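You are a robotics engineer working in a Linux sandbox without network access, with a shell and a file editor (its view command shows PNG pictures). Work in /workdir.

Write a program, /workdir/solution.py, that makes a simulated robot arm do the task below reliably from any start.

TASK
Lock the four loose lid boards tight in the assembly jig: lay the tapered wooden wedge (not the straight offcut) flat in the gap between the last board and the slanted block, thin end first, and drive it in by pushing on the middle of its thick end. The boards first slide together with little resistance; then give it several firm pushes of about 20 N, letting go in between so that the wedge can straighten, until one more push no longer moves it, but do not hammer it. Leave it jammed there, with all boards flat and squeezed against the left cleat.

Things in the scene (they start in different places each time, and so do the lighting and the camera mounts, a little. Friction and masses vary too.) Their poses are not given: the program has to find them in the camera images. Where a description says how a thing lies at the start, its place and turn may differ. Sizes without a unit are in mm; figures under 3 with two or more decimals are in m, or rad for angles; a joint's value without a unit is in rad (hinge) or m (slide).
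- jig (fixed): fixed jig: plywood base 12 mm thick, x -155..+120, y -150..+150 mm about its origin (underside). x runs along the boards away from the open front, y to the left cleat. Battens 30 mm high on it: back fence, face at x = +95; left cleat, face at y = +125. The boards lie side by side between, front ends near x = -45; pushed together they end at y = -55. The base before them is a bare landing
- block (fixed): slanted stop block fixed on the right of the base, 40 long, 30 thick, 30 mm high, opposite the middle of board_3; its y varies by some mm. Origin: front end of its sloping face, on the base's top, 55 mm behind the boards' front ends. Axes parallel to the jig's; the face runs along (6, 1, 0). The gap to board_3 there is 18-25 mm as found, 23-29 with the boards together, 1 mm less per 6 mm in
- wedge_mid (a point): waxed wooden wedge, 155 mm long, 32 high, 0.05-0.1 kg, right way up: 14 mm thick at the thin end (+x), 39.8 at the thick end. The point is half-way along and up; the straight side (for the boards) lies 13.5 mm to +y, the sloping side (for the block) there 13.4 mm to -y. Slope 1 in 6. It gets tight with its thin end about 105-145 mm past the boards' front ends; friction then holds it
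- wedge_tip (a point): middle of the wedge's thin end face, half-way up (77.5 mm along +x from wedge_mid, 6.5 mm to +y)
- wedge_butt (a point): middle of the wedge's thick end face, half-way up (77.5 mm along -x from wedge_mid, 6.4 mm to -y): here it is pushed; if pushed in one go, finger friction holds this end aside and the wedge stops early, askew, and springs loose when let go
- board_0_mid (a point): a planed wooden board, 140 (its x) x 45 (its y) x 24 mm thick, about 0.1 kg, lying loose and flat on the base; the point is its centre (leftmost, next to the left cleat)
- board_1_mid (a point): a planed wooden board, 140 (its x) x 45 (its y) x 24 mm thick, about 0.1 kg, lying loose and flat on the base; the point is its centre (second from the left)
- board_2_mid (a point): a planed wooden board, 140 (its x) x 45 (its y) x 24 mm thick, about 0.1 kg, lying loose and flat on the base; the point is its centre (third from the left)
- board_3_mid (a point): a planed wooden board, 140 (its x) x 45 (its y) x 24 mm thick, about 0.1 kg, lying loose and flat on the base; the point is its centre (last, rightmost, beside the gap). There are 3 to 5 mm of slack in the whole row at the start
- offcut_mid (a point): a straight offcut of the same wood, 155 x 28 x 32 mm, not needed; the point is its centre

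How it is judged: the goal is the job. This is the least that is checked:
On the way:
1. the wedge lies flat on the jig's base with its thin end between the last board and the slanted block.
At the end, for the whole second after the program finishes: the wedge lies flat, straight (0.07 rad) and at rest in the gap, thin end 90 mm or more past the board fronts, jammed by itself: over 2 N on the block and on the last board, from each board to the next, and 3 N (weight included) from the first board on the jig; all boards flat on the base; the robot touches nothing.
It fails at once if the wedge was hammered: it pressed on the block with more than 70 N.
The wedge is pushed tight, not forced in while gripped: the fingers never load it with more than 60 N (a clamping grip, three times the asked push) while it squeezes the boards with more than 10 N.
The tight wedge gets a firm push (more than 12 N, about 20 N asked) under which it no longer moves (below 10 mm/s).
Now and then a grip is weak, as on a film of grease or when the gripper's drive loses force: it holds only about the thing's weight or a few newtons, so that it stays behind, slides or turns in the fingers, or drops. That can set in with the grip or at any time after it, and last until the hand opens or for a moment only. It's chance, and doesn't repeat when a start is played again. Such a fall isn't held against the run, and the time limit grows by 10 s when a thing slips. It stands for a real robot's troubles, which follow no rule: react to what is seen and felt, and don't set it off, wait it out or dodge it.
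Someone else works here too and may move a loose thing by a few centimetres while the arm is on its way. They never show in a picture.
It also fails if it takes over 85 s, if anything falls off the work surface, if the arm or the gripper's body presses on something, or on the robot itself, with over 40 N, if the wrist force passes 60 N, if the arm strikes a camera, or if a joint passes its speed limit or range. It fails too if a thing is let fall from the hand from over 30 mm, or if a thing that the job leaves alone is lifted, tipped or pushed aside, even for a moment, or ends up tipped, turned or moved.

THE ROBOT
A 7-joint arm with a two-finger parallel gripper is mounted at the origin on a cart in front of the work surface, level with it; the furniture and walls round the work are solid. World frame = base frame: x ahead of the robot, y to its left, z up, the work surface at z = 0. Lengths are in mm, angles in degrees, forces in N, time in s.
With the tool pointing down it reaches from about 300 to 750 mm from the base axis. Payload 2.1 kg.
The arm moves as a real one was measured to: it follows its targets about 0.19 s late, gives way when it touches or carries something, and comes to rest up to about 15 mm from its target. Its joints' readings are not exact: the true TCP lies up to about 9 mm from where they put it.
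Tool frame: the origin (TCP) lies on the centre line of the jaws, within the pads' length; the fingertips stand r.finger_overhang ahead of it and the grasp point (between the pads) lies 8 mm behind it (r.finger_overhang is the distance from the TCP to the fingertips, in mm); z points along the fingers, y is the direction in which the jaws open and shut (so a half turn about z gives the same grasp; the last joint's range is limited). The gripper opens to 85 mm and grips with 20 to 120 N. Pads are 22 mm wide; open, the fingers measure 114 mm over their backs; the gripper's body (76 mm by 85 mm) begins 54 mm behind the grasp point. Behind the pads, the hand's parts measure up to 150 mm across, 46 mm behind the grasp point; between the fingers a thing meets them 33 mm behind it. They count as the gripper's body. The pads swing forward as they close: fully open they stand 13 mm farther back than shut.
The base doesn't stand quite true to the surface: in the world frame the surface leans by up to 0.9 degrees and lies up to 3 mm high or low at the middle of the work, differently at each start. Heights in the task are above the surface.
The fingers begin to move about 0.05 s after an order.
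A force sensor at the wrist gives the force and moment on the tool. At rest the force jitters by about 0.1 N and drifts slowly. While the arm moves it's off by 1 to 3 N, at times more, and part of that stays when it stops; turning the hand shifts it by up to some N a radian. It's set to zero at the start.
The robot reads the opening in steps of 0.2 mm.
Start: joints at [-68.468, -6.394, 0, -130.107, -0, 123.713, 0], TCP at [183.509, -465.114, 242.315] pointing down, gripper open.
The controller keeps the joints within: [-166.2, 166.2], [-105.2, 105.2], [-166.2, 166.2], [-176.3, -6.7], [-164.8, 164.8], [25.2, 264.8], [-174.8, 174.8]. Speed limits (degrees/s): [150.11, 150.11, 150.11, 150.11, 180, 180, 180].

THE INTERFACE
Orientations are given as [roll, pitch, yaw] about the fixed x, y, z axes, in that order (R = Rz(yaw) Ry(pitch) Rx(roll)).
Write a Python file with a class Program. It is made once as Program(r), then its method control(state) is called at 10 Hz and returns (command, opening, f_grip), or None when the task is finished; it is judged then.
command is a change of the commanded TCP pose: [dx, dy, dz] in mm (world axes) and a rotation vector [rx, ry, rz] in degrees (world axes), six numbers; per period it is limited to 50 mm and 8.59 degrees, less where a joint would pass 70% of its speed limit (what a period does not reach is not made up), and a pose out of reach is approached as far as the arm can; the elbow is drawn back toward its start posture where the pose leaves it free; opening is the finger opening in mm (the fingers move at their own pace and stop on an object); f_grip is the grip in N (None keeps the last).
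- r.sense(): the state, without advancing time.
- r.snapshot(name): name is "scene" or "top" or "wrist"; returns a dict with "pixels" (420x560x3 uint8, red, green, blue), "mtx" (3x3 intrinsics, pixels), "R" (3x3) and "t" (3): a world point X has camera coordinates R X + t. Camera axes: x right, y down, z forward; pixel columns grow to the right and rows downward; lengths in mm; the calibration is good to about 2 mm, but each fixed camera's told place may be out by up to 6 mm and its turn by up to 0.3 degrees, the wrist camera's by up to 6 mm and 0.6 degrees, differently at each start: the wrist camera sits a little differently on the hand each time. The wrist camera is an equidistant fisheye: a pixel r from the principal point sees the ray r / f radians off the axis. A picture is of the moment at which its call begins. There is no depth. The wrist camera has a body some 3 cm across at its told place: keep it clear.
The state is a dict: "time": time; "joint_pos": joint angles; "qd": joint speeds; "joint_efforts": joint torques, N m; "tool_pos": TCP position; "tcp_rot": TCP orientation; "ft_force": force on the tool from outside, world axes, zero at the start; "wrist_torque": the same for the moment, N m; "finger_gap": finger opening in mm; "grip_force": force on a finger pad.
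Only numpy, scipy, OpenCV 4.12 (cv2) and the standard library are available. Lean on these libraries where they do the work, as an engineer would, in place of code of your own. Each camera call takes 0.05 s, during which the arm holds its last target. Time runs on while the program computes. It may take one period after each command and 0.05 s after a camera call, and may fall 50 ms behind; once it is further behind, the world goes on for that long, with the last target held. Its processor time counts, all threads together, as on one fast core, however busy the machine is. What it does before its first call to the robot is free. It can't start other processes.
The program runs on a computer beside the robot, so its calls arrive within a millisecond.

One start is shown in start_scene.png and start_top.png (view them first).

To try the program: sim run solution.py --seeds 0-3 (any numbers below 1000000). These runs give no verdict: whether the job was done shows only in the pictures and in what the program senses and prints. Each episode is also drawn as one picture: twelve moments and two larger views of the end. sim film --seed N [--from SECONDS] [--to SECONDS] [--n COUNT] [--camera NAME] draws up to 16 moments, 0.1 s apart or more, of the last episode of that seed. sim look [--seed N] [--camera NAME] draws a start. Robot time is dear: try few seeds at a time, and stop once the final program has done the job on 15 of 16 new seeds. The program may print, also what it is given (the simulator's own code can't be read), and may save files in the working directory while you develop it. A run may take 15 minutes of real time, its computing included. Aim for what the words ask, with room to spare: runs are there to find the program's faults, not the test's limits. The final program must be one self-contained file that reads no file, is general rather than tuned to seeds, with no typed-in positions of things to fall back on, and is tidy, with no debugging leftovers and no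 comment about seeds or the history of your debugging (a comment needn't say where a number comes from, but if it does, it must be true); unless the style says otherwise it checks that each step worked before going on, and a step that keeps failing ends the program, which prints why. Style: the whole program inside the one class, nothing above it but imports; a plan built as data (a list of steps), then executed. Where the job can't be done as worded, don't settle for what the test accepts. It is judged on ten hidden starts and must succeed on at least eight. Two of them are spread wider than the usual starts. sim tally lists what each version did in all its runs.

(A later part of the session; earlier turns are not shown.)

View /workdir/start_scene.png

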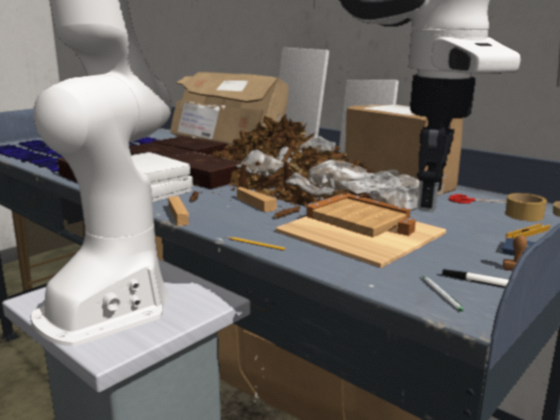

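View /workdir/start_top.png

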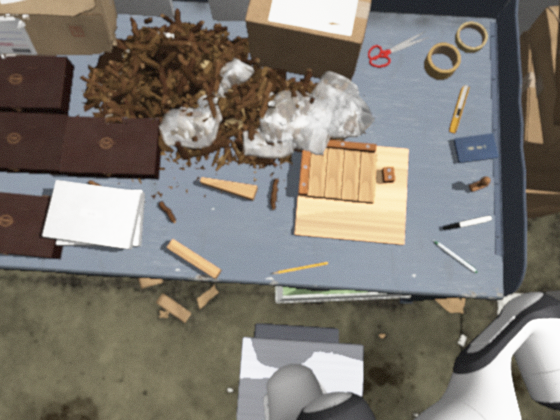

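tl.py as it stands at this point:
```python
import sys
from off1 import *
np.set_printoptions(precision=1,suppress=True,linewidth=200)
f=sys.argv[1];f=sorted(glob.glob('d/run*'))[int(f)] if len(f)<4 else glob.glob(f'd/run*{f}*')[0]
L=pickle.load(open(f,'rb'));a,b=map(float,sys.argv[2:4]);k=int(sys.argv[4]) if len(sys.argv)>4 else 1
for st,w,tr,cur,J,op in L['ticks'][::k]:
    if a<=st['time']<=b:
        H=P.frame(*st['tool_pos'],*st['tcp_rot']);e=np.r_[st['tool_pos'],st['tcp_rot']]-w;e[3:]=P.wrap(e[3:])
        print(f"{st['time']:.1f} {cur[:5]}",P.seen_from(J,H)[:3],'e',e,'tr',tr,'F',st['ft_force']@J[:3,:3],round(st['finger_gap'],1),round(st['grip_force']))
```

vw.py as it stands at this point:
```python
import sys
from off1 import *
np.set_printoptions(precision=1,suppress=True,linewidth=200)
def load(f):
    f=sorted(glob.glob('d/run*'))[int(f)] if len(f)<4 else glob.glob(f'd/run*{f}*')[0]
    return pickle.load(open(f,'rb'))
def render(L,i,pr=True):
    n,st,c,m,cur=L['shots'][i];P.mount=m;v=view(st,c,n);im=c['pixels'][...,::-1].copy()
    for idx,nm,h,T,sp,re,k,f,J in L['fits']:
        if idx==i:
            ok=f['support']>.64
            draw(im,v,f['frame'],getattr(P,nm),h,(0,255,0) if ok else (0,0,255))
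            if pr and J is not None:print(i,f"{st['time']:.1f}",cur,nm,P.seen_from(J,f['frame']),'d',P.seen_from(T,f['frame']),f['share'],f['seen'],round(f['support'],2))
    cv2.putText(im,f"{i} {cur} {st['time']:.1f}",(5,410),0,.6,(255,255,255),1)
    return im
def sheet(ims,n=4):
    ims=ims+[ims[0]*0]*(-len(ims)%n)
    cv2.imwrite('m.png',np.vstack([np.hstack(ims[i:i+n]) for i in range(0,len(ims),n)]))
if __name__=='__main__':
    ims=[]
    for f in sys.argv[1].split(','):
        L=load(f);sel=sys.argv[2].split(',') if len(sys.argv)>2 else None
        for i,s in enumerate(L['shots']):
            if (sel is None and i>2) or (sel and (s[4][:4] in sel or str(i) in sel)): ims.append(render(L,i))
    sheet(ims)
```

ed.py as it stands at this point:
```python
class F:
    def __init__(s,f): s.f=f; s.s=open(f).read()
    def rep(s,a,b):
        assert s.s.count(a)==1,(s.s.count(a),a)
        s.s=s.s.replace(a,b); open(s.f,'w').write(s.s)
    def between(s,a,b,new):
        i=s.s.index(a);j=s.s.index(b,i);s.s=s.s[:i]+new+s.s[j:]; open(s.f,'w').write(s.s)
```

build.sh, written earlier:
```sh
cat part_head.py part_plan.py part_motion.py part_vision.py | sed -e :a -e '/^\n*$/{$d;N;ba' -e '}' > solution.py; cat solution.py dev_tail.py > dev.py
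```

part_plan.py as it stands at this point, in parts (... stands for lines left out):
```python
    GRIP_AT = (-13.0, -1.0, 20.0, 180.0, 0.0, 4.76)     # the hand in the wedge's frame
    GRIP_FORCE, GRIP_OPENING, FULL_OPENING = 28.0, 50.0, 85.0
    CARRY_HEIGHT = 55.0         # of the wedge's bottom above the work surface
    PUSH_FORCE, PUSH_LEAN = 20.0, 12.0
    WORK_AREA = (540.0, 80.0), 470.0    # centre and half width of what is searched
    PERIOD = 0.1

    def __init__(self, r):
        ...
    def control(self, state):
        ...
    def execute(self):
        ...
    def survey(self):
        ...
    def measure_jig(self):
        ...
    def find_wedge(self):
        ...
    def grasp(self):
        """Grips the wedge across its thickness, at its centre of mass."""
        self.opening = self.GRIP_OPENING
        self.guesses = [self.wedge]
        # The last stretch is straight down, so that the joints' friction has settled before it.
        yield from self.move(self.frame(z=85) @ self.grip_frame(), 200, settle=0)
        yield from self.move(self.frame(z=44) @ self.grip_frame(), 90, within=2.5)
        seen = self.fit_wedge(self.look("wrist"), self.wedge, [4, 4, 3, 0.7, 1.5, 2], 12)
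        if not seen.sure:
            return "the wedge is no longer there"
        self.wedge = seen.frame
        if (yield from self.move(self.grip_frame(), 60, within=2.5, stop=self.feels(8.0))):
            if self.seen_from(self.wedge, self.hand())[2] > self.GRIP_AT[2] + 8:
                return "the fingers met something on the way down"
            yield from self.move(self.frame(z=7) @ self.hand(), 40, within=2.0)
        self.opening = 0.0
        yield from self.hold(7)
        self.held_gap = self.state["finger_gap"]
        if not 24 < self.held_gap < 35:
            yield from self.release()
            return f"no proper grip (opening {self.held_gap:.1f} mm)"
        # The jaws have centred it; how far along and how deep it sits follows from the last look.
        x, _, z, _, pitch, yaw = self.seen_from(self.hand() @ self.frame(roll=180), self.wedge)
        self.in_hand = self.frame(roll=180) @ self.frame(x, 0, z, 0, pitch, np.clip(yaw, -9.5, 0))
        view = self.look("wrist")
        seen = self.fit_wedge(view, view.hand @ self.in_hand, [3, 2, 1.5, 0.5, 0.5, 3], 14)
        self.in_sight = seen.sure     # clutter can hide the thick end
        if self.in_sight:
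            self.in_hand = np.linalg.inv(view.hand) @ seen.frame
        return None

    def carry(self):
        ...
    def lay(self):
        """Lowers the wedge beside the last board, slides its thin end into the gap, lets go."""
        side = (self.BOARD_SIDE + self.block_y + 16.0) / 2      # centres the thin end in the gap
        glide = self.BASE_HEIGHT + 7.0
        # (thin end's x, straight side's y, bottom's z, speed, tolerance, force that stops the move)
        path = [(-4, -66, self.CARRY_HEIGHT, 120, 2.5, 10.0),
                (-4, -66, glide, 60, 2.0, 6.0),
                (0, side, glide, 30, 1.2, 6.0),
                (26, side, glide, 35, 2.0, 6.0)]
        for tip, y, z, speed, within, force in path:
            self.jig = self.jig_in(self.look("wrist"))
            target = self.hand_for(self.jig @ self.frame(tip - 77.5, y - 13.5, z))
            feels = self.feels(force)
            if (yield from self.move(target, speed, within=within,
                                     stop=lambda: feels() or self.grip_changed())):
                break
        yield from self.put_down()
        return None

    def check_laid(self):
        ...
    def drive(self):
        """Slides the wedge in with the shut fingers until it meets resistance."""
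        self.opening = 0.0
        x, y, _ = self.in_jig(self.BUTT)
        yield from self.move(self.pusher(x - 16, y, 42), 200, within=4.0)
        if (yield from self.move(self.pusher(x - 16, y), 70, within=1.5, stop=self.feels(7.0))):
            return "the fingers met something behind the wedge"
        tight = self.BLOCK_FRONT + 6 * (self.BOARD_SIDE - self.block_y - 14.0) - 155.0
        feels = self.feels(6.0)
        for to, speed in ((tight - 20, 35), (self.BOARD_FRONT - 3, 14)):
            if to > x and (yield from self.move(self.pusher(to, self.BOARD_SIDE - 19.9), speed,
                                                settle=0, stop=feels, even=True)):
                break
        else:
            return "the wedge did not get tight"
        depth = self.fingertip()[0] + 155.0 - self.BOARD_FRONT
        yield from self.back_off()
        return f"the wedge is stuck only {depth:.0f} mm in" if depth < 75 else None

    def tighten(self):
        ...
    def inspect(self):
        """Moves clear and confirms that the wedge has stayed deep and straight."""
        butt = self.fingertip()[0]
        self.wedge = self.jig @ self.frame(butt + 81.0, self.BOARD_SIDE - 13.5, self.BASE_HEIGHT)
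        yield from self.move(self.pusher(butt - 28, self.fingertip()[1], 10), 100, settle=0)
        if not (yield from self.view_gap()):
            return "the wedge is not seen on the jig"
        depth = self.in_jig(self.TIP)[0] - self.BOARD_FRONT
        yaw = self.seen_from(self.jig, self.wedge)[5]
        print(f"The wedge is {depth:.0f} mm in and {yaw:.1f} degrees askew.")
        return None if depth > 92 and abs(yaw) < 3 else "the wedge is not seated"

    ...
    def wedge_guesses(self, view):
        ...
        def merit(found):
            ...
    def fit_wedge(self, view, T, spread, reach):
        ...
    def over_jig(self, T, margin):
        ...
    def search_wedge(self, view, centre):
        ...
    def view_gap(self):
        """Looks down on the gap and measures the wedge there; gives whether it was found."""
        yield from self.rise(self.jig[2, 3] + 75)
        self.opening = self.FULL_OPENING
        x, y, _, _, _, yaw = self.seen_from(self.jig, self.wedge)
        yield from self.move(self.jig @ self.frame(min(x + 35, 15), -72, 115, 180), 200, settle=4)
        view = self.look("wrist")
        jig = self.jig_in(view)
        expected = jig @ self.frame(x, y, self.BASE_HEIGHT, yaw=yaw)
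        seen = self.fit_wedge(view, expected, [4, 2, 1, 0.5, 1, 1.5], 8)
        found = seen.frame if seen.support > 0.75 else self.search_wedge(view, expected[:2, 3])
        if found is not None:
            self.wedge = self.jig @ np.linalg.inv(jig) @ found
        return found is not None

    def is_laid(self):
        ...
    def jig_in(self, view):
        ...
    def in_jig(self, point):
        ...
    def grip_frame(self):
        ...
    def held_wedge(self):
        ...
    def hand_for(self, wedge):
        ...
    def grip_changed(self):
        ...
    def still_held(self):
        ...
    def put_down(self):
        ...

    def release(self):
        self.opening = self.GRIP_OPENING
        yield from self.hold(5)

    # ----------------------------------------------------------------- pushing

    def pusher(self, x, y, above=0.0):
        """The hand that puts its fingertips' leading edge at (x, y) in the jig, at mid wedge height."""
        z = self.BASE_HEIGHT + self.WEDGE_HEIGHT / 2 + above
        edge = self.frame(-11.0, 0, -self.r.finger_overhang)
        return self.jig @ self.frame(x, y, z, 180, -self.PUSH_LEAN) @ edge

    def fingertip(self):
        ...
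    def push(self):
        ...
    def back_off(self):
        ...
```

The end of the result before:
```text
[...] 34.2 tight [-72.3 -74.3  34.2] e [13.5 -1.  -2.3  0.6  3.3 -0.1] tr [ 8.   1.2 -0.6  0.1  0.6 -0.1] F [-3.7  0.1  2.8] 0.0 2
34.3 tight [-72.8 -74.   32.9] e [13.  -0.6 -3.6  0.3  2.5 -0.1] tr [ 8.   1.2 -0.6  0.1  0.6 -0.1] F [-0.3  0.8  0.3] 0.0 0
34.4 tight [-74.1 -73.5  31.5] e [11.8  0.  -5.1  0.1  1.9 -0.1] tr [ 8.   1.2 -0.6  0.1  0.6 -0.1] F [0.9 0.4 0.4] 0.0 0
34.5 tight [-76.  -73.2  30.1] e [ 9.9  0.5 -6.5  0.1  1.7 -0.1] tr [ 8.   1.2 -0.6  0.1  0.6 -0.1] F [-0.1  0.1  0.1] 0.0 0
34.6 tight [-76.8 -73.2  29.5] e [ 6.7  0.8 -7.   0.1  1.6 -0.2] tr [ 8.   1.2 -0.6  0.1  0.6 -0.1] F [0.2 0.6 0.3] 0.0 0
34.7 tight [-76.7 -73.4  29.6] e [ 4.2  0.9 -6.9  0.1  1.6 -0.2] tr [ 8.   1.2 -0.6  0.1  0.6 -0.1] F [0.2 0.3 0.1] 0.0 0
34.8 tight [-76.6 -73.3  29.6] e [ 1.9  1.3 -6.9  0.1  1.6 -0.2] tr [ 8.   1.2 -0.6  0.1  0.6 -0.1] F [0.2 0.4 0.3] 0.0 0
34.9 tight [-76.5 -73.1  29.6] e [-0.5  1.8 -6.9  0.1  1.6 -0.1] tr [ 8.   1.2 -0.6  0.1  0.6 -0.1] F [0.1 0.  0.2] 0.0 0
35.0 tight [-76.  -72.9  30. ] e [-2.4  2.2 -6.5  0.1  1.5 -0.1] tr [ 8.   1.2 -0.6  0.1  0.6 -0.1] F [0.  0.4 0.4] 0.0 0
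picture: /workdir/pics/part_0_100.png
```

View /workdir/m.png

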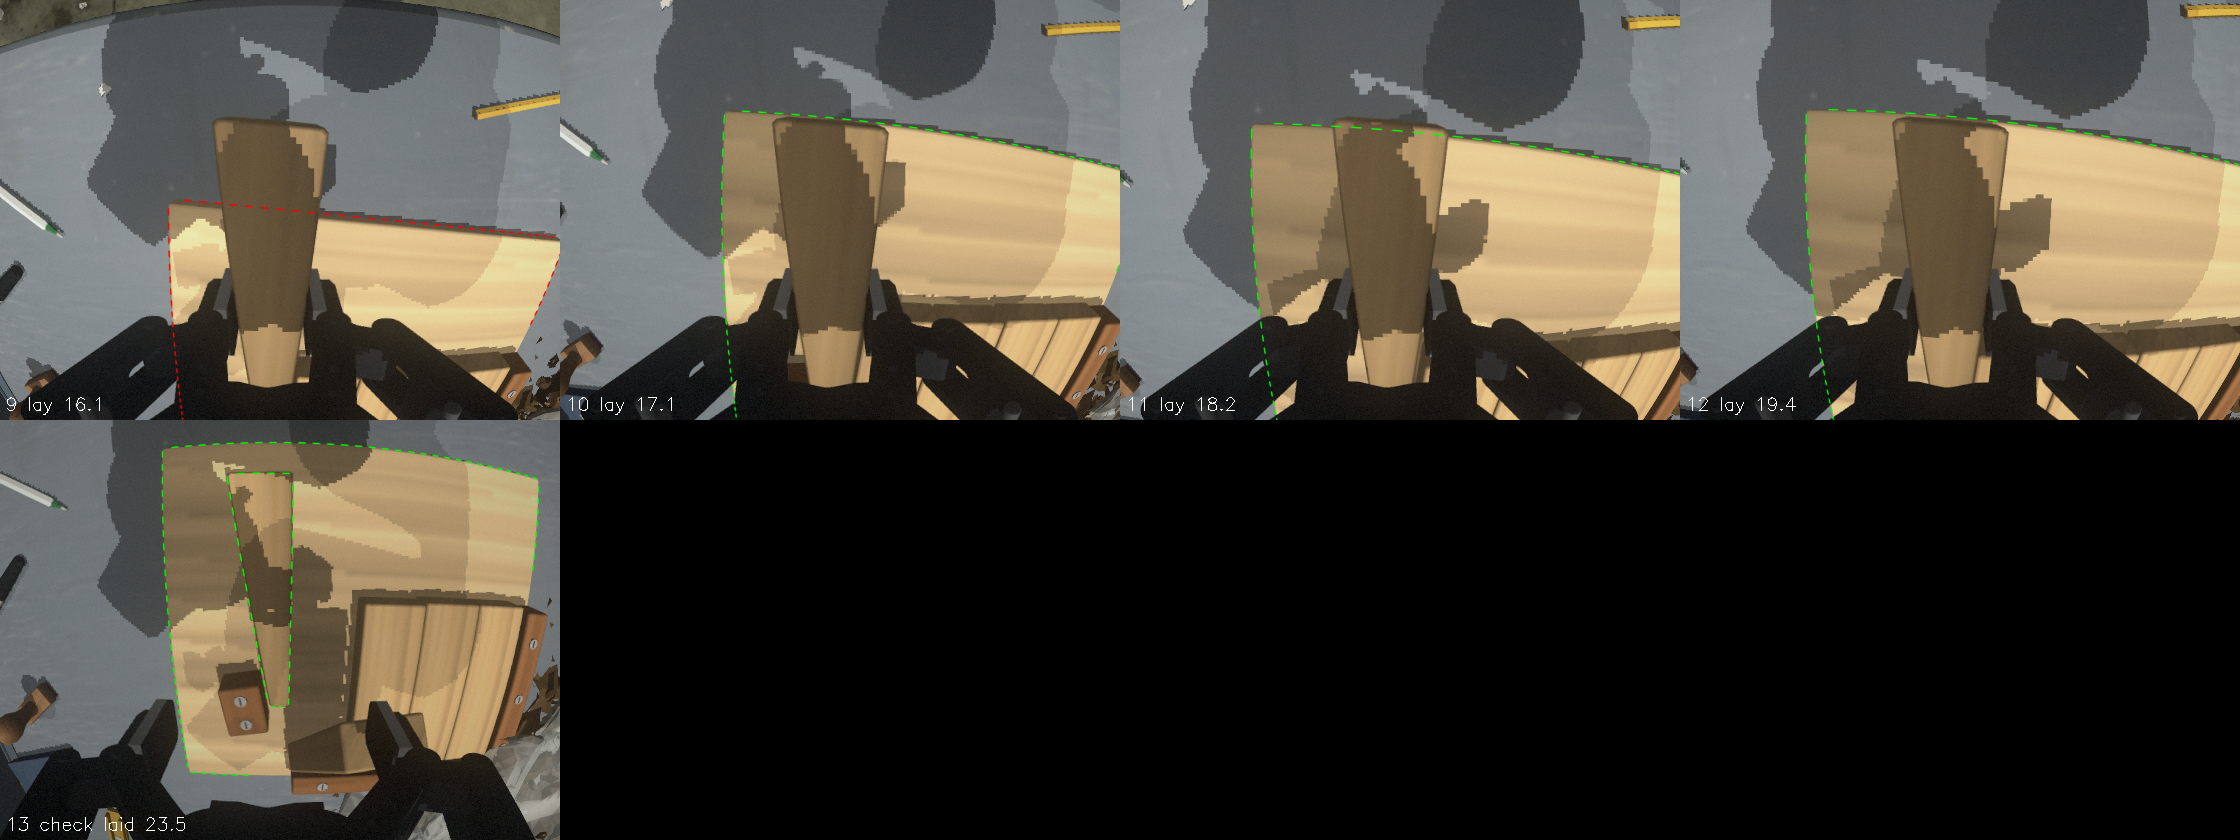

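```bash
cd /workdir; python3 tl.py 698.0436 19.5 23.1 1 | cut -c1-170; cat > st2.py <<'E'
from vw import *
for f in sorted(glob.glob('d/run*'))[int(sys.argv[1]):]:
    L=pickle.load(open(f,'rb'));T=L['ticks']
    R=[(P.seen_from(t[4],P.frame(*t[0]['tool_pos'],*t[0]['tcp_rot'])),t[0]['ft_force'],t[3]) for t in T if t[3] in('lay','check laid')]
    if not R: continue
    lay=np.array([r[0] for r in R if r[2]=='lay' and r[0][2]<48]);up=np.array([r[0] for r in R if r[2]!='lay' and r[0][2]<48]);F=np.array([r[1] for r in R if r[2]!='lay'])
    print(f[-12:],'lay max x',lay[:,0].max().round(1),'rise max x',up[:,0].max().round(1),'F',np.linalg.norm(F-F[0],axis=1).max().round(1))
E
python3 st2.py 1
```

```text
19.5 lay [-80.  -73.7  35.1] e [-3.7  0.2 -0.4 -0.1 -0.1  0. ] tr [ 5.5  0.5  5.6 -0.8 -0.6 -0.1] F [ 0.2  0.2 -0.8] 27.9 28
19.6 lay [-79.5 -73.5  35.4] e [-6.3  0.7 -0.1 -0.1 -0.1  0. ] tr [ 5.2  0.5  5.7 -0.8 -0.6 -0.1] F [ 0.3  0.5 -1.1] 27.9 28
19.7 lay [-78.  -73.3  36.3] e [-8.   1.   0.7 -0.2 -0.3  0. ] tr [ 5.1  0.5  5.5 -0.8 -0.5 -0.1] F [ 0.1  0.5 -0.7] 27.9 28
19.8 lay [-75.5 -73.2  37.8] e [-8.7  1.2  2.2 -0.2 -0.5  0. ] tr [ 5.1  0.5  5.1 -0.7 -0.5 -0.1] F [-0.2  0.2 -0.5] 27.9 28
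19.9 lay [-72.5 -73.1  39.5] e [-8.9  1.3  4.  -0.3 -0.8  0. ] tr [ 5.2  0.4  4.5 -0.7 -0.3 -0.1] F [-0.   0.3 -0.5] 27.9 28
20.0 lay [-69.2 -73.1  40.8] e [-8.8  1.3  5.2 -0.3 -1.1  0. ] tr [ 5.2  0.3  3.5 -0.6 -0.1 -0.1] F [-0.3  0.3  0.2] 27.9 28
20.1 lay [-65.6 -73.2  41. ] e [-8.5  1.2  5.4 -0.4 -1.3  0. ] tr [ 5.2  0.3  2.6 -0.6  0.1 -0.2] F [-0.2  1.  -0.3] 27.9 28
20.2 lay [-62.2 -73.2  40.2] e [-6.7  1.   4.6 -0.4 -1.3  0. ] tr [ 5.1  0.3  1.8 -0.4  0.3 -0.2] F [ 0.   0.5 -0.8] 27.9 28
20.3 lay [-59.1 -73.2  38.9] e [-3.6  0.6  3.3 -0.3 -1.2  0.1] tr [ 5.1  0.2  1.2 -0.3  0.5 -0.2] F [-0.1  0.3 -0.3] 27.9 28
20.4 lay [-56.4 -73.2  37.5] e [-1.   0.3  2.  -0.3 -0.9  0.1] tr [ 5.1  0.2  1.2 -0.3  0.5 -0.2] F [ 0.4  0.3 -0.4] 27.9 28
20.5 lay [-55.4 -73.3  36.3] e [-0.1  0.   0.8 -0.2 -0.6  0.1] tr [ 5.1  0.2  1.2 -0.3  0.5 -0.2] F [-1.   0.5  0.2] 27.9 28
20.6 lay [-55.4 -73.3  35.8] e [-0.   0.   1.8 -0.1 -0.3  0.1] tr [ 5.1  0.2  1.1 -0.3  0.6 -0.2] F [-1.3  0.6  0.6] 27.9 28
20.7 lay [-55.4 -73.3  35.9] e [-0.1  0.   3.5 -0.1 -0.3  0.1] tr [ 5.1  0.2  1.1 -0.3  0.6 -0.2] F [-1.1  0.4  0.2] 27.9 28
20.8 lay [-55.4 -73.3  35.6] e [-0.1  0.   4.8 -0.1 -0.2  0.1] tr [ 5.1  0.2  1.  -0.3  0.8 -0.2] F [-1.   0.7  0.6] 27.9 28
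20.9 lay [-55.5 -73.3  34.9] e [-0.1  0.   5.6 -0.  -0.2  0.1] tr [ 5.1  0.2  0.7 -0.2  0.9 -0.2] F [-1.   0.9  0. ] 27.9 28
21.0 lay [-55.5 -73.3  33.4] e [-0.1  0.   5.8 -0.  -0.1  0.1] tr [ 5.1  0.2  0.4 -0.2  0.9 -0.3] F [-0.7  0.6  0.1] 27.9 28
21.1 lay [-55.5 -73.2  31.5] e [-0.2  0.1  5.5  0.   0.   0. ] tr [ 5.2  0.2  0.2 -0.2  0.9 -0.3] F [-0.4  0.1 -0.2] 27.9 28
21.2 lay [-55.6 -73.2  29.5] e [-0.3  0.1  5.   0.1  0.2  0. ] tr [ 5.2  0.2  0.  -0.3  0.8 -0.3] F [-0.4  0.2  0. ] 27.9 28
21.3 lay [-55.5 -73.1  28.3] e [-0.1  0.2  5.4  0.1  0.3 -0. ] tr [ 5.3  0.1 -0.2 -0.3  0.8 -0.3] F [-2.3  0.9  3.4] 27.9 29
21.4 lay [-55.5 -73.1  28.3] e [-0.1  0.2  7.   0.1  0.3 -0. ] tr [ 5.3  0.1 -1.2 -0.3  0.6 -0.3] F [-2.5  0.8  3.6] 27.9 29
21.5 lay [-55.5 -73.1  28.3] e [ 0.   0.   0.   0.1  0.3 -0. ] tr [ 5.3  0.1 -1.2 -0.3  0.6 -0.3] F [-2.7  0.9  4.7] 27.9 29
21.6 lay [-55.5 -73.1  28.2] e [-0.   0.  -0.   0.1  0.3 -0. ] tr [ 5.3  0.1 -1.2 -0.3  0.6 -0.3] F [-3.   0.9  5.7] 27.9 30
21.7 lay [-55.6 -73.1  28. ] e [-0.1  0.  -0.3  0.1  0.3 -0. ] tr [ 5.3  0.1 -1.2 -0.3  0.6 -0.3] F [ 0.   0.4 -0.1] 33.7 0
21.8 lay [-55.4 -72.9  27.6] e [ 0.1  0.2 -0.7  0.1  0.3 -0. ] tr [ 5.3  0.1 -1.2 -0.3  0.6 -0.3] F [0.2 0.5 0.1] 48.4 0
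21.9 lay [-55.1 -72.9  27.6] e [ 0.5  0.2 -0.7  0.1  0.3 -0. ] tr [ 5.3  0.1 -1.2 -0.3  0.6 -0.3] F [0.3 0.4 0.3] 50.1 0
22.0 lay [-54.9 -72.9  27.7] e [ 0.7  0.1 -0.6  0.1  0.3 -0. ] tr [ 5.3  0.1 -1.2 -0.3  0.6 -0.3] F [0.3 0.4 0.2] 50.1 0
22.1 check [-54.8 -72.9  27.7] e [ 0.7  0.1 -5.7  0.1  0.3 -0. ] tr [ 4.6  0.1 -1.1 -0.3  0.4 -0.2] F [0.2 0.4 0.2] 50.1 0
22.2 check [-54.8 -72.9  27.7] e [  0.7   0.1 -15.8   0.1   0.3  -0. ] tr [ 4.   0.  -1.  -0.3  0.2 -0.2] F [0.3 0.5 0.2] 50.1 0
22.3 check [-54.7 -72.9  27.8] e [  0.8   0.1 -31.    0.1   0.3  -0. ] tr [ 3.9  0.  -0.2 -0.4  0.  -0.2] F [-0.4  0.2 -0.4] 50.1 0
22.4 check [-54.4 -73.   28.4] e [  1.1   0.  -40.5   0.1   0.2  -0. ] tr [ 3.8  0.   0.7 -0.4  0.  -0.2] F [-2.7  0.2 -0.9] 50.1 1
22.5 check [-54.5 -73.   32.6] e [  1.1   0.  -41.3   0.1   0.3  -0. ] tr [ 3.2  0.   2.2 -0.4 -0.  -0.2] F [-3.2  0.7 -1.8] 50.1 2
22.6 check [-54.4 -73.   42.4] e [ -3.2   0.4 -36.1   0.2   0.4   0.5] tr [ 2.5  0.   3.7 -0.4 -0.1 -0.2] F [-3.5  1.   0.1] 50.1 2
22.7 check [-53.6 -73.3  54.8] e [-11.    0.7 -32.8   0.2   0.4   1.7] tr [ 2.2  0.   5.2 -0.6 -0.1 -0.2] F [-3.1 -1.8  0.6] 55.9 2
22.8 check [-51.5 -73.8  66.5] e [-22.    0.8 -34.7   0.    0.1   3.3] tr [ 1.9  0.1  6.3 -0.6 -0.1 -0.2] F [-2.2  1.  -0. ] 70.2 1
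22.9 check [-47.6 -74.7  76.9] e [-26.8   0.2 -33.4  -0.1  -0.3   3.7] tr [ 1.8  0.3  6.7 -0.5 -0.1 -0.2] F [-2.7  1.3  0. ] 83.4 1
23.0 check [-42.5 -75.   88. ] e [-26.   -0.3 -26.8  -0.   -0.1   3.3] tr [ 2.1  0.4  7.1 -0.5 -0.  -0.2] F [-4.7  0.5  1.7] 85.1 2
23821.20.pkl lay max x -62.4 rise max x -60.7 F 1.3
23821.24.pkl lay max x -62.8 rise max x -56.9 F 1.6
23821.28.pkl lay max x -59.1 rise max x -57.6 F 2.1
23931.52.pkl lay max x -62.5 rise max x -59.1 F 2.5
23931.69.pkl lay max x -64.2 rise max x -58.5 F 1.9
23931.75.pkl lay max x -59.7 rise max x -57.1 F 1.5
23966.60.pkl lay max x -64.6 rise max x -62.3 F 1.6
23966.61.pkl lay max x -58.8 rise max x -54.7 F 1.9
23968.99.pkl lay max x -63.3 rise max x -60.7 F 1.5
23969.54.pkl lay max x -65.7 rise max x -60.2 F 1.3
134.4528.pkl lay max x -62.6 rise max x -58.6 F 1.5
179.9010.pkl lay max x -63.2 rise max x -62.5 F 1.9
259.0803.pkl lay max x -61.7 rise max x -58.2 F 1.7
600.1609.pkl lay max x -59.6 rise max x -57.7 F 1.8
698.0436.pkl lay max x -54.9 rise max x -54.4 F 6.2
698.1600.pkl lay max x -60.3 rise max x -57.8 F 2.2
698.1606.pkl lay max x -60.1 rise max x -57.1 F 2.0
698.1816.pkl lay max x -60.7 rise max x -57.9 F 1.8
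735.6649.pkl lay max x -55.5 rise max x -55.5 F 1.6
737.1226.pkl lay max x -59.8 rise max x -57.8 F 2.1
737.1523.pkl lay max x -63.5 rise max x -62.0 F 1.7
747.8323.pkl lay max x -61.5 rise max x -58.9 F 1.6
```

```bash
cd /workdir; cat > st3.py <<'E'
from vw import *
for f in sorted(glob.glob('d/run*'))[int(sys.argv[1]):]:
    L=pickle.load(open(f,'rb'));T=L['ticks']
    g=[x for x in L['fits'] if x[1]=='WEDGE' and L['shots'][x[0]][4]=='grasp']
    W0,W1=g[0][7]['frame'],g[1][7]['frame'];st=L['shots'][g[1][0]][1];H=P.frame(*st['tool_pos'],*st['tcp_rot'])
    tk=[t for t in T if t[3]=='grasp' and t[5]>0 and t[0]['time']<st['time']][-1][0]
    print(f[-12:],'pre-close',P.seen_from(W0,P.frame(*tk['tool_pos'],*tk['tcp_rot']))[:3],'closed',P.seen_from(W0,H)[:3],'seen',P.seen_from(W1,H)[[0,1,2,5]],round(st['finger_gap'],1))
E
python3 st3.py 14; python3 tl.py 698.0436 8.5 11.5 1 | cut -c1-170
```

```text
259.0803.pkl pre-close [-14.9  -1.9  25.3] closed [-13.2   0.2  16.1] seen [-13.5  -1.1  15.8   4.8] 29.6
600.1609.pkl pre-close [-13.2  -0.2  27.3] closed [-12.3  -0.3  17.1] seen [-11.4  -0.8  15.7   4.8] 29.2
698.0436.pkl pre-close [-14.    0.2  26.3] closed [-13.4   0.3  17.5] seen [-7.2 -0.4 18.1  5.2] 27.9
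698.1600.pkl pre-close [-11.2  -1.4  27. ] closed [-11.7  -1.9  17.4] seen [-10.7  -0.6  17.1   4.6] 29.0
698.1606.pkl pre-close [-11.5  -1.2  27.7] closed [-12.   -1.9  17.4] seen [-11.6  -0.4  17.3   4.5] 29.2
698.1816.pkl pre-close [-12.8  -1.4  26.7] closed [-11.4  -0.6  17.6] seen [-12.   -0.6  17.6   4.6] 29.2
735.6649.pkl pre-close [-12.7  -1.   27.4] closed [-12.5  -1.5  17.3] seen [-12.6  -0.7  17.3   4.6] 29.4
737.1226.pkl pre-close [-12.7  -1.9  26.8] closed [-11.8  -1.3  17.7] seen [-12.2  -0.6  17.5   4.6] 29.2
737.1523.pkl pre-close [-13.5  -0.5  27.2] closed [-13.5  -0.   17.5] seen [-14.1  -1.2  17.3   4.8] 29.6
747.8323.pkl pre-close [-14.5  -1.5  28.8] closed [-12.8  -0.9  17.4] seen [-13.8  -1.   16.9   4.4] 29.6
8.5 grasp [-19.1 301.7 123.3] e [-13.8 -15.5  21.   -0.7   0.   -0.8] tr [ 4.8  3.9  0.4 -0.6  0.1 -1.2] F [0.5 0.1 0.3] 50.1 0
8.6 grasp [-16.3 312.6 113.8] e [-9.8 -5.1 19.6 -1.  -0.1 -0.6] tr [ 6.1  4.2 -0.3 -0.5  0.1 -1.1] F [-0.7  0.8 -0.5] 50.1 0
8.7 grasp [-14.1 318.9 105.6] e [-6.9  0.8 19.5 -1.2 -0.2 -0.5] tr [ 7.1  4.1 -0.3 -0.3  0.1 -1. ] F [ 0.5  1.1 -0.5] 50.1 0
8.8 grasp [-12.5 320.4  98.6] e [-5.2  2.1 20.7 -1.4 -0.4 -0.5] tr [ 7.8  3.8 -0.1 -0.1  0.2 -0.9] F [ 0.1  0.  -0. ] 50.1 0
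8.9 grasp [-10.7 320.   91.8] e [-3.5  1.3 22.  -1.4 -0.5 -0.6] tr [ 8.2  3.6 -0.1  0.2  0.2 -0.9] F [0.1 0.1 0.9] 50.1 0
9.0 grasp [ -9.2 319.2  84.5] e [-2.1  0.3 18.8 -1.3 -0.5 -0.7] tr [ 8.5  3.6 -0.2  0.4  0.3 -0.8] F [ 0.  -0.5  1.1] 50.1 0
9.1 grasp [ -7.9 318.9  76.7] e [-0.8 -0.2 11.1 -1.1 -0.4 -0.7] tr [ 8.7  3.6 -0.4  0.6  0.4 -0.7] F [-1.2 -0.8  0.1] 50.1 0
9.2 grasp [ -7.  319.3  69.5] e [ 0.  -0.1  3.8 -1.  -0.3 -0.7] tr [ 8.7  3.6 -0.6  0.8  0.4 -0.4] F [-0.1 -0.8 -0.2] 50.1 0
9.3 grasp [ -6.6 319.8  64.5] e [ 0.5  0.3  1.5 -0.9 -0.3 -0.7] tr [ 8.6  3.6 -0.3  0.9  0.5 -0.2] F [ 0.3 -0.5 -1.4] 50.1 0
9.5 grasp [ -5.8 320.7  62.8] e [ 1.5  0.9  5.3 -0.6 -0.2 -0.6] tr [ 8.3  3.3  0.3  1.1  0.5 -0.1] F [-0.3  0.1  0.6] 50.1 0
9.6 grasp [ -5.1 321.3  63. ] e [ 2.4  1.3 10.9 -0.4 -0.1 -0.6] tr [ 7.9  3.1  0.6  1.1  0.5 -0. ] F [-0.1  0.  -0.1] 50.1 0
9.7 grasp [ -4.3 321.8  62.3] e [ 3.3  1.5 15.6 -0.2 -0.  -0.6] tr [7.5 2.8 0.4 1.2 0.5 0.1] F [-0.4 -0.2  0.2] 50.1 0
9.8 grasp [ -3.8 322.1  59.3] e [ 3.9  1.5 18.1 -0.1  0.  -0.5] tr [ 6.9  2.5 -0.1  1.2  0.5  0.2] F [-0.5 -0.1  0.2] 50.1 0
9.9 grasp [ -3.9 322.2  54.2] e [ 3.9  1.4 18.4 -0.   0.  -0.5] tr [ 6.3  1.7 -0.7  1.2  0.5  0.4] F [-0.3 -0.2 -0. ] 50.1 0
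10.0 grasp [ -4.5 322.1  47.8] e [ 3.4  1.1 17.4 -0.   0.  -0.5] tr [ 5.9  1.4 -1.1  1.2  0.5  0.6] F [-1.   0.4  0.8] 50.1 0
10.1 grasp [ -5.2 321.9  41. ] e [ 2.7  0.8 16.1 -0.   0.  -0.5] tr [ 5.5  1.3 -1.3  1.2  0.5  0.8] F [-0.8  0.1  0.2] 50.1 0
10.2 grasp [ -5.8 321.6  34.6] e [ 2.1  0.4 12.4 -0.  -0.  -0.4] tr [ 5.2  1.1 -1.4  1.2  0.5  0.8] F [-0.4 -0.5 -0.7] 50.1 0
10.3 grasp [ -6.3 321.4  28.6] e [ 1.5  0.2  6.4 -0.  -0.  -0.3] tr [ 5.   1.1 -1.3  1.2  0.5  0.9] F [-0.3 -0.1 -0.5] 50.1 0
10.4 grasp [ -6.7 321.3  23.6] e [ 1.1  0.1  1.4 -0.  -0.  -0.1] tr [ 5.   1.1 -1.3  1.2  0.5  0.9] F [-0.4 -0.  -0.3] 50.1 0
10.5 grasp [ -7.  321.1  20.5] e [ 0.8 -0.  -1.7 -0.  -0.1 -0.1] tr [ 5.   1.1 -1.3  1.2  0.5  0.9] F [-0.5 -0.1 -0.2] 44.1 0
10.6 grasp [ -7.  321.1  19.7] e [ 0.7 -0.1 -2.5  0.  -0.1  0. ] tr [ 5.   1.1 -1.3  1.2  0.5  0.9] F [-4.5 -2.5 15.3] 29.4 26
10.7 grasp [ -6.8 321.1  19.8] e [ 1.  -0.1 -2.4  0.1 -0.1  0.1] tr [ 5.   1.1 -1.3  1.2  0.5  0.9] F [-0.1  0.1 -0.2] 29.4 28
10.8 grasp [ -6.7 321.1  19.8] e [ 1.  -0.1 -2.4  0.1 -0.1  0.1] tr [ 5.   1.1 -1.3  1.2  0.5  0.9] F [-1.  -1.4  1. ] 29.2 27
10.9 grasp [ -6.5 321.   19.8] e [ 1.3 -0.3 -2.4  0.2 -0.1  0.1] tr [ 5.   1.1 -1.3  1.2  0.5  0.9] F [-0.4  0.  -0.4] 27.9 28
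11.0 grasp [ -6.5 321.   19.8] e [ 1.3 -0.3 -2.4  0.2 -0.1  0.1] tr [ 5.   1.1 -1.3  1.2  0.5  0.9] F [-0.6  0.1  0.5] 27.9 28
11.1 carry [ -6.5 321.   19.8] e [ 1.1 -0.3 -7.5  0.2 -0.1  0.1] tr [ 4.2  1.1 -0.3  1.1  0.5  0.8] F [-0.6  0.   0.7] 27.9 28
11.2 carry [ -6.5 320.9  19.8] e [  0.9  -0.2 -17.7   0.2  -0.2   0.1] tr [3.5 1.2 0.6 1.  0.6 0.7] F [-0.6  0.2  1.1] 27.9 28
11.3 carry [ -6.4 320.9  19.9] e [  0.7  -0.2 -27.8   0.1  -0.1   0.1] tr [2.8 1.2 1.7 0.9 0.7 0.5] F [-0.4  0.3 -0.7] 27.9 28
11.4 carry [ -5.6 321.1  21.5] e [  1.2  -0.  -36.4   0.2  -0.    0.1] tr [2.5 1.3 2.7 0.8 0.7 0.4] F [-0.8 -0.1 -1.1] 27.9 28
```

```bash
cd /workdir; python3 - <<'E'
from ed import F
p=F('part_plan.py')
p.rep("(-13.0, -1.0, 20.0,","(-16.0, -1.3, 21.0,")
p.rep("at its centre of mass","near its centre of mass")
p.rep('''        glide = self.BASE_HEIGHT + 7.0
''','''        glide = self.BASE_HEIGHT + 7.0
        # The fingers stay well short of the boards' front ends, however the wedge sits in them.
        deepest = min(26.0, self.BOARD_FRONT - 24.0 + self.place(self.in_hand, self.TIP)[0])
''')
p.rep("(26, side, glide, 35, 2.0, 6.0)","(deepest, side, glide, 35, 2.0, 6.0)")
p.rep('''        yield from self.rise(self.jig[2, 3] + 75)
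''','''        if self.seen_from(self.jig, self.hand())[2] < 75:
            # Back first: the arm drifts forward as it rises, and would catch a board or the wedge.
            for shift, speed in (([-22, 0, 0], 90), ([-5, 0, 55], 160)):
                goal = self.wanted[-1] + np.r_[self.jig[:3, :3] @ shift, 0, 0, 0]
                yield from self.travel(goal, speed, settle=1)
''')
p.rep('''        yield from self.move(self.pusher(butt - 28, self.fingertip()[1], 10), 100, settle=0)
''','')
p.rep('''        tight = self.BLOCK_FRONT + 6 * (self.BOARD_SIDE - self.block_y - 14.0) - 155.0
''','''        tight = self.BOARD_FRONT + self.tight_depth() - 155.0
''')
p.rep('''        return None if depth > 92 and abs(yaw) < 3 else "the wedge is not seated"
''','''        if depth > self.tight_depth() + 7:
            return "the wedge is too deep for four flat boards"
        if depth < self.tight_depth() - 12 or abs(yaw) > 3:
            return "the wedge is not seated"
        return None
''')
p.rep('''    def pusher(self''','''    def tight_depth(self):
        """How far past the boards' front ends the thin end gets with the boards flat and together."""
        return self.BLOCK_FRONT - self.BOARD_FRONT + 6.0 * (self.BOARD_SIDE - self.block_y - 14.0)

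    def pusher(self''')
p.rep("has stayed deep and straight","has stayed straight and at the right depth")
E
sh build.sh; sim run dev.py --seeds 100-100 | grep -v "picture";  sim run dev.py --seeds 108-110 | grep -v "picture\|final"; python3 st2.py -4; python3 - <<'E'
from vw import *
ims=[]
for f in sorted(glob.glob('d/run*'))[1:]:
    L=pickle.load(open(f,'rb'))
    if L['shots'][-1][4]=='inspect': ims.append(L['shots'][-1][2]['pixels'][20:380,160:540,::-1])
sheet(ims,6)
E
```

View /workdir/m.png

```text
seed 100: ran (46.32 s, 3.17 s of it while the program computed)
  peaks (forces smoothed over 0.04 s; joint_speed as a share of its limit): {'wrist_N': 19.92, 'joint_speed': 0.51}
  printed:
    The wedge is 122 mm in and 0.1 degrees askew.
    Done: the wedge is jammed and the boards are locked.
    run_1799224905.7210.pkl mount [3.7 2.  0.5] block -80.5 surve@0 measu@0 find @5 grasp@8 carry@11 lay@16 check@21 drive@24 tight@30 inspe@42
    pushes -76.95/19N/1,-3 -76.95/19N/1,-3 -76.99/19N/0,-3 -76.97/19N/1,-3
    final [ -0.2 -68.3  12.7  -0.1   0.4   0.1] butt [-77.7 -74.8  13.3]
1 run
seed 108: ran (48.8 s, 3.05 s of it while the program computed)
  peaks (forces smoothed over 0.04 s; joint_speed as a share of its limit): {'wrist_N': 19.66, 'joint_speed': 0.41}; upsets: ['wedge was moved 27 mm at 6.3 s']
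  printed:
    The wedge is 138 mm in and -0.4 degrees askew.
    Done: the wedge is jammed and the boards are locked.
    run_1799224956.7836.pkl mount [4.3 2.2 3.9] block -83.1 surve@0 measu@0 find @5 grasp@8 carry@13 lay@19 check@24 drive@26 tight@33 inspe@45
    pushes -61.16/19N/0,-3 -61.2/19N/0,-3 -61.18/19N/0,-3 -61.19/19N/0,-3
seed 109: ran (48.77 s, 3.07 s of it while the program computed)
  peaks (forces smoothed over 0.04 s; joint_speed as a share of its limit): {'wrist_N': 19.69, 'joint_speed': 0.42}
  printed:
    The wedge is 134 mm in and 0.1 degrees askew.
    Done: the wedge is jammed and the boards are locked.
    run_1799224956.7883.pkl mount [-1.5 -3.8  0.7] block -82.5 surve@0 measu@0 find @5 grasp@7 carry@11 lay@15 check@21 drive@23 tight@30 inspe@45
    pushes -64.6/19N/0,-3 -64.6/19N/1,-3 -64.61/19N/1,-3 -64.6/19N/1,-3
seed 110: ran (46.03 s, 3.17 s of it while the program computed)
  peaks (forces smoothed over 0.04 s; joint_speed as a share of its limit): {'wrist_N': 19.71, 'joint_speed': 0.58}
  printed:
    The wedge is 114 mm in and 0.1 degrees askew.
    Done: the wedge is jammed and the boards are locked.
    run_1799224956.7878.pkl mount [ 3.5  1.4 -1.7] block -79.0 surve@0 measu@0 find @5 grasp@7 carry@11 lay@16 check@21 drive@24 tight@30 inspe@42
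    pushes -84.94/19N/0,-3 -84.94/19N/0,-3 -84.89/19N/0,-3 -84.89/19N/0,-3
3 run
905.7210.pkl lay max x -64.4 rise max x -66.8 F 2.5
956.7836.pkl lay max x -69.0 rise max x -72.3 F 2.0
956.7878.pkl lay max x -65.7 rise max x -67.5 F 1.8
956.7883.pkl lay max x -65.4 rise max x -68.0 F 1.6
```

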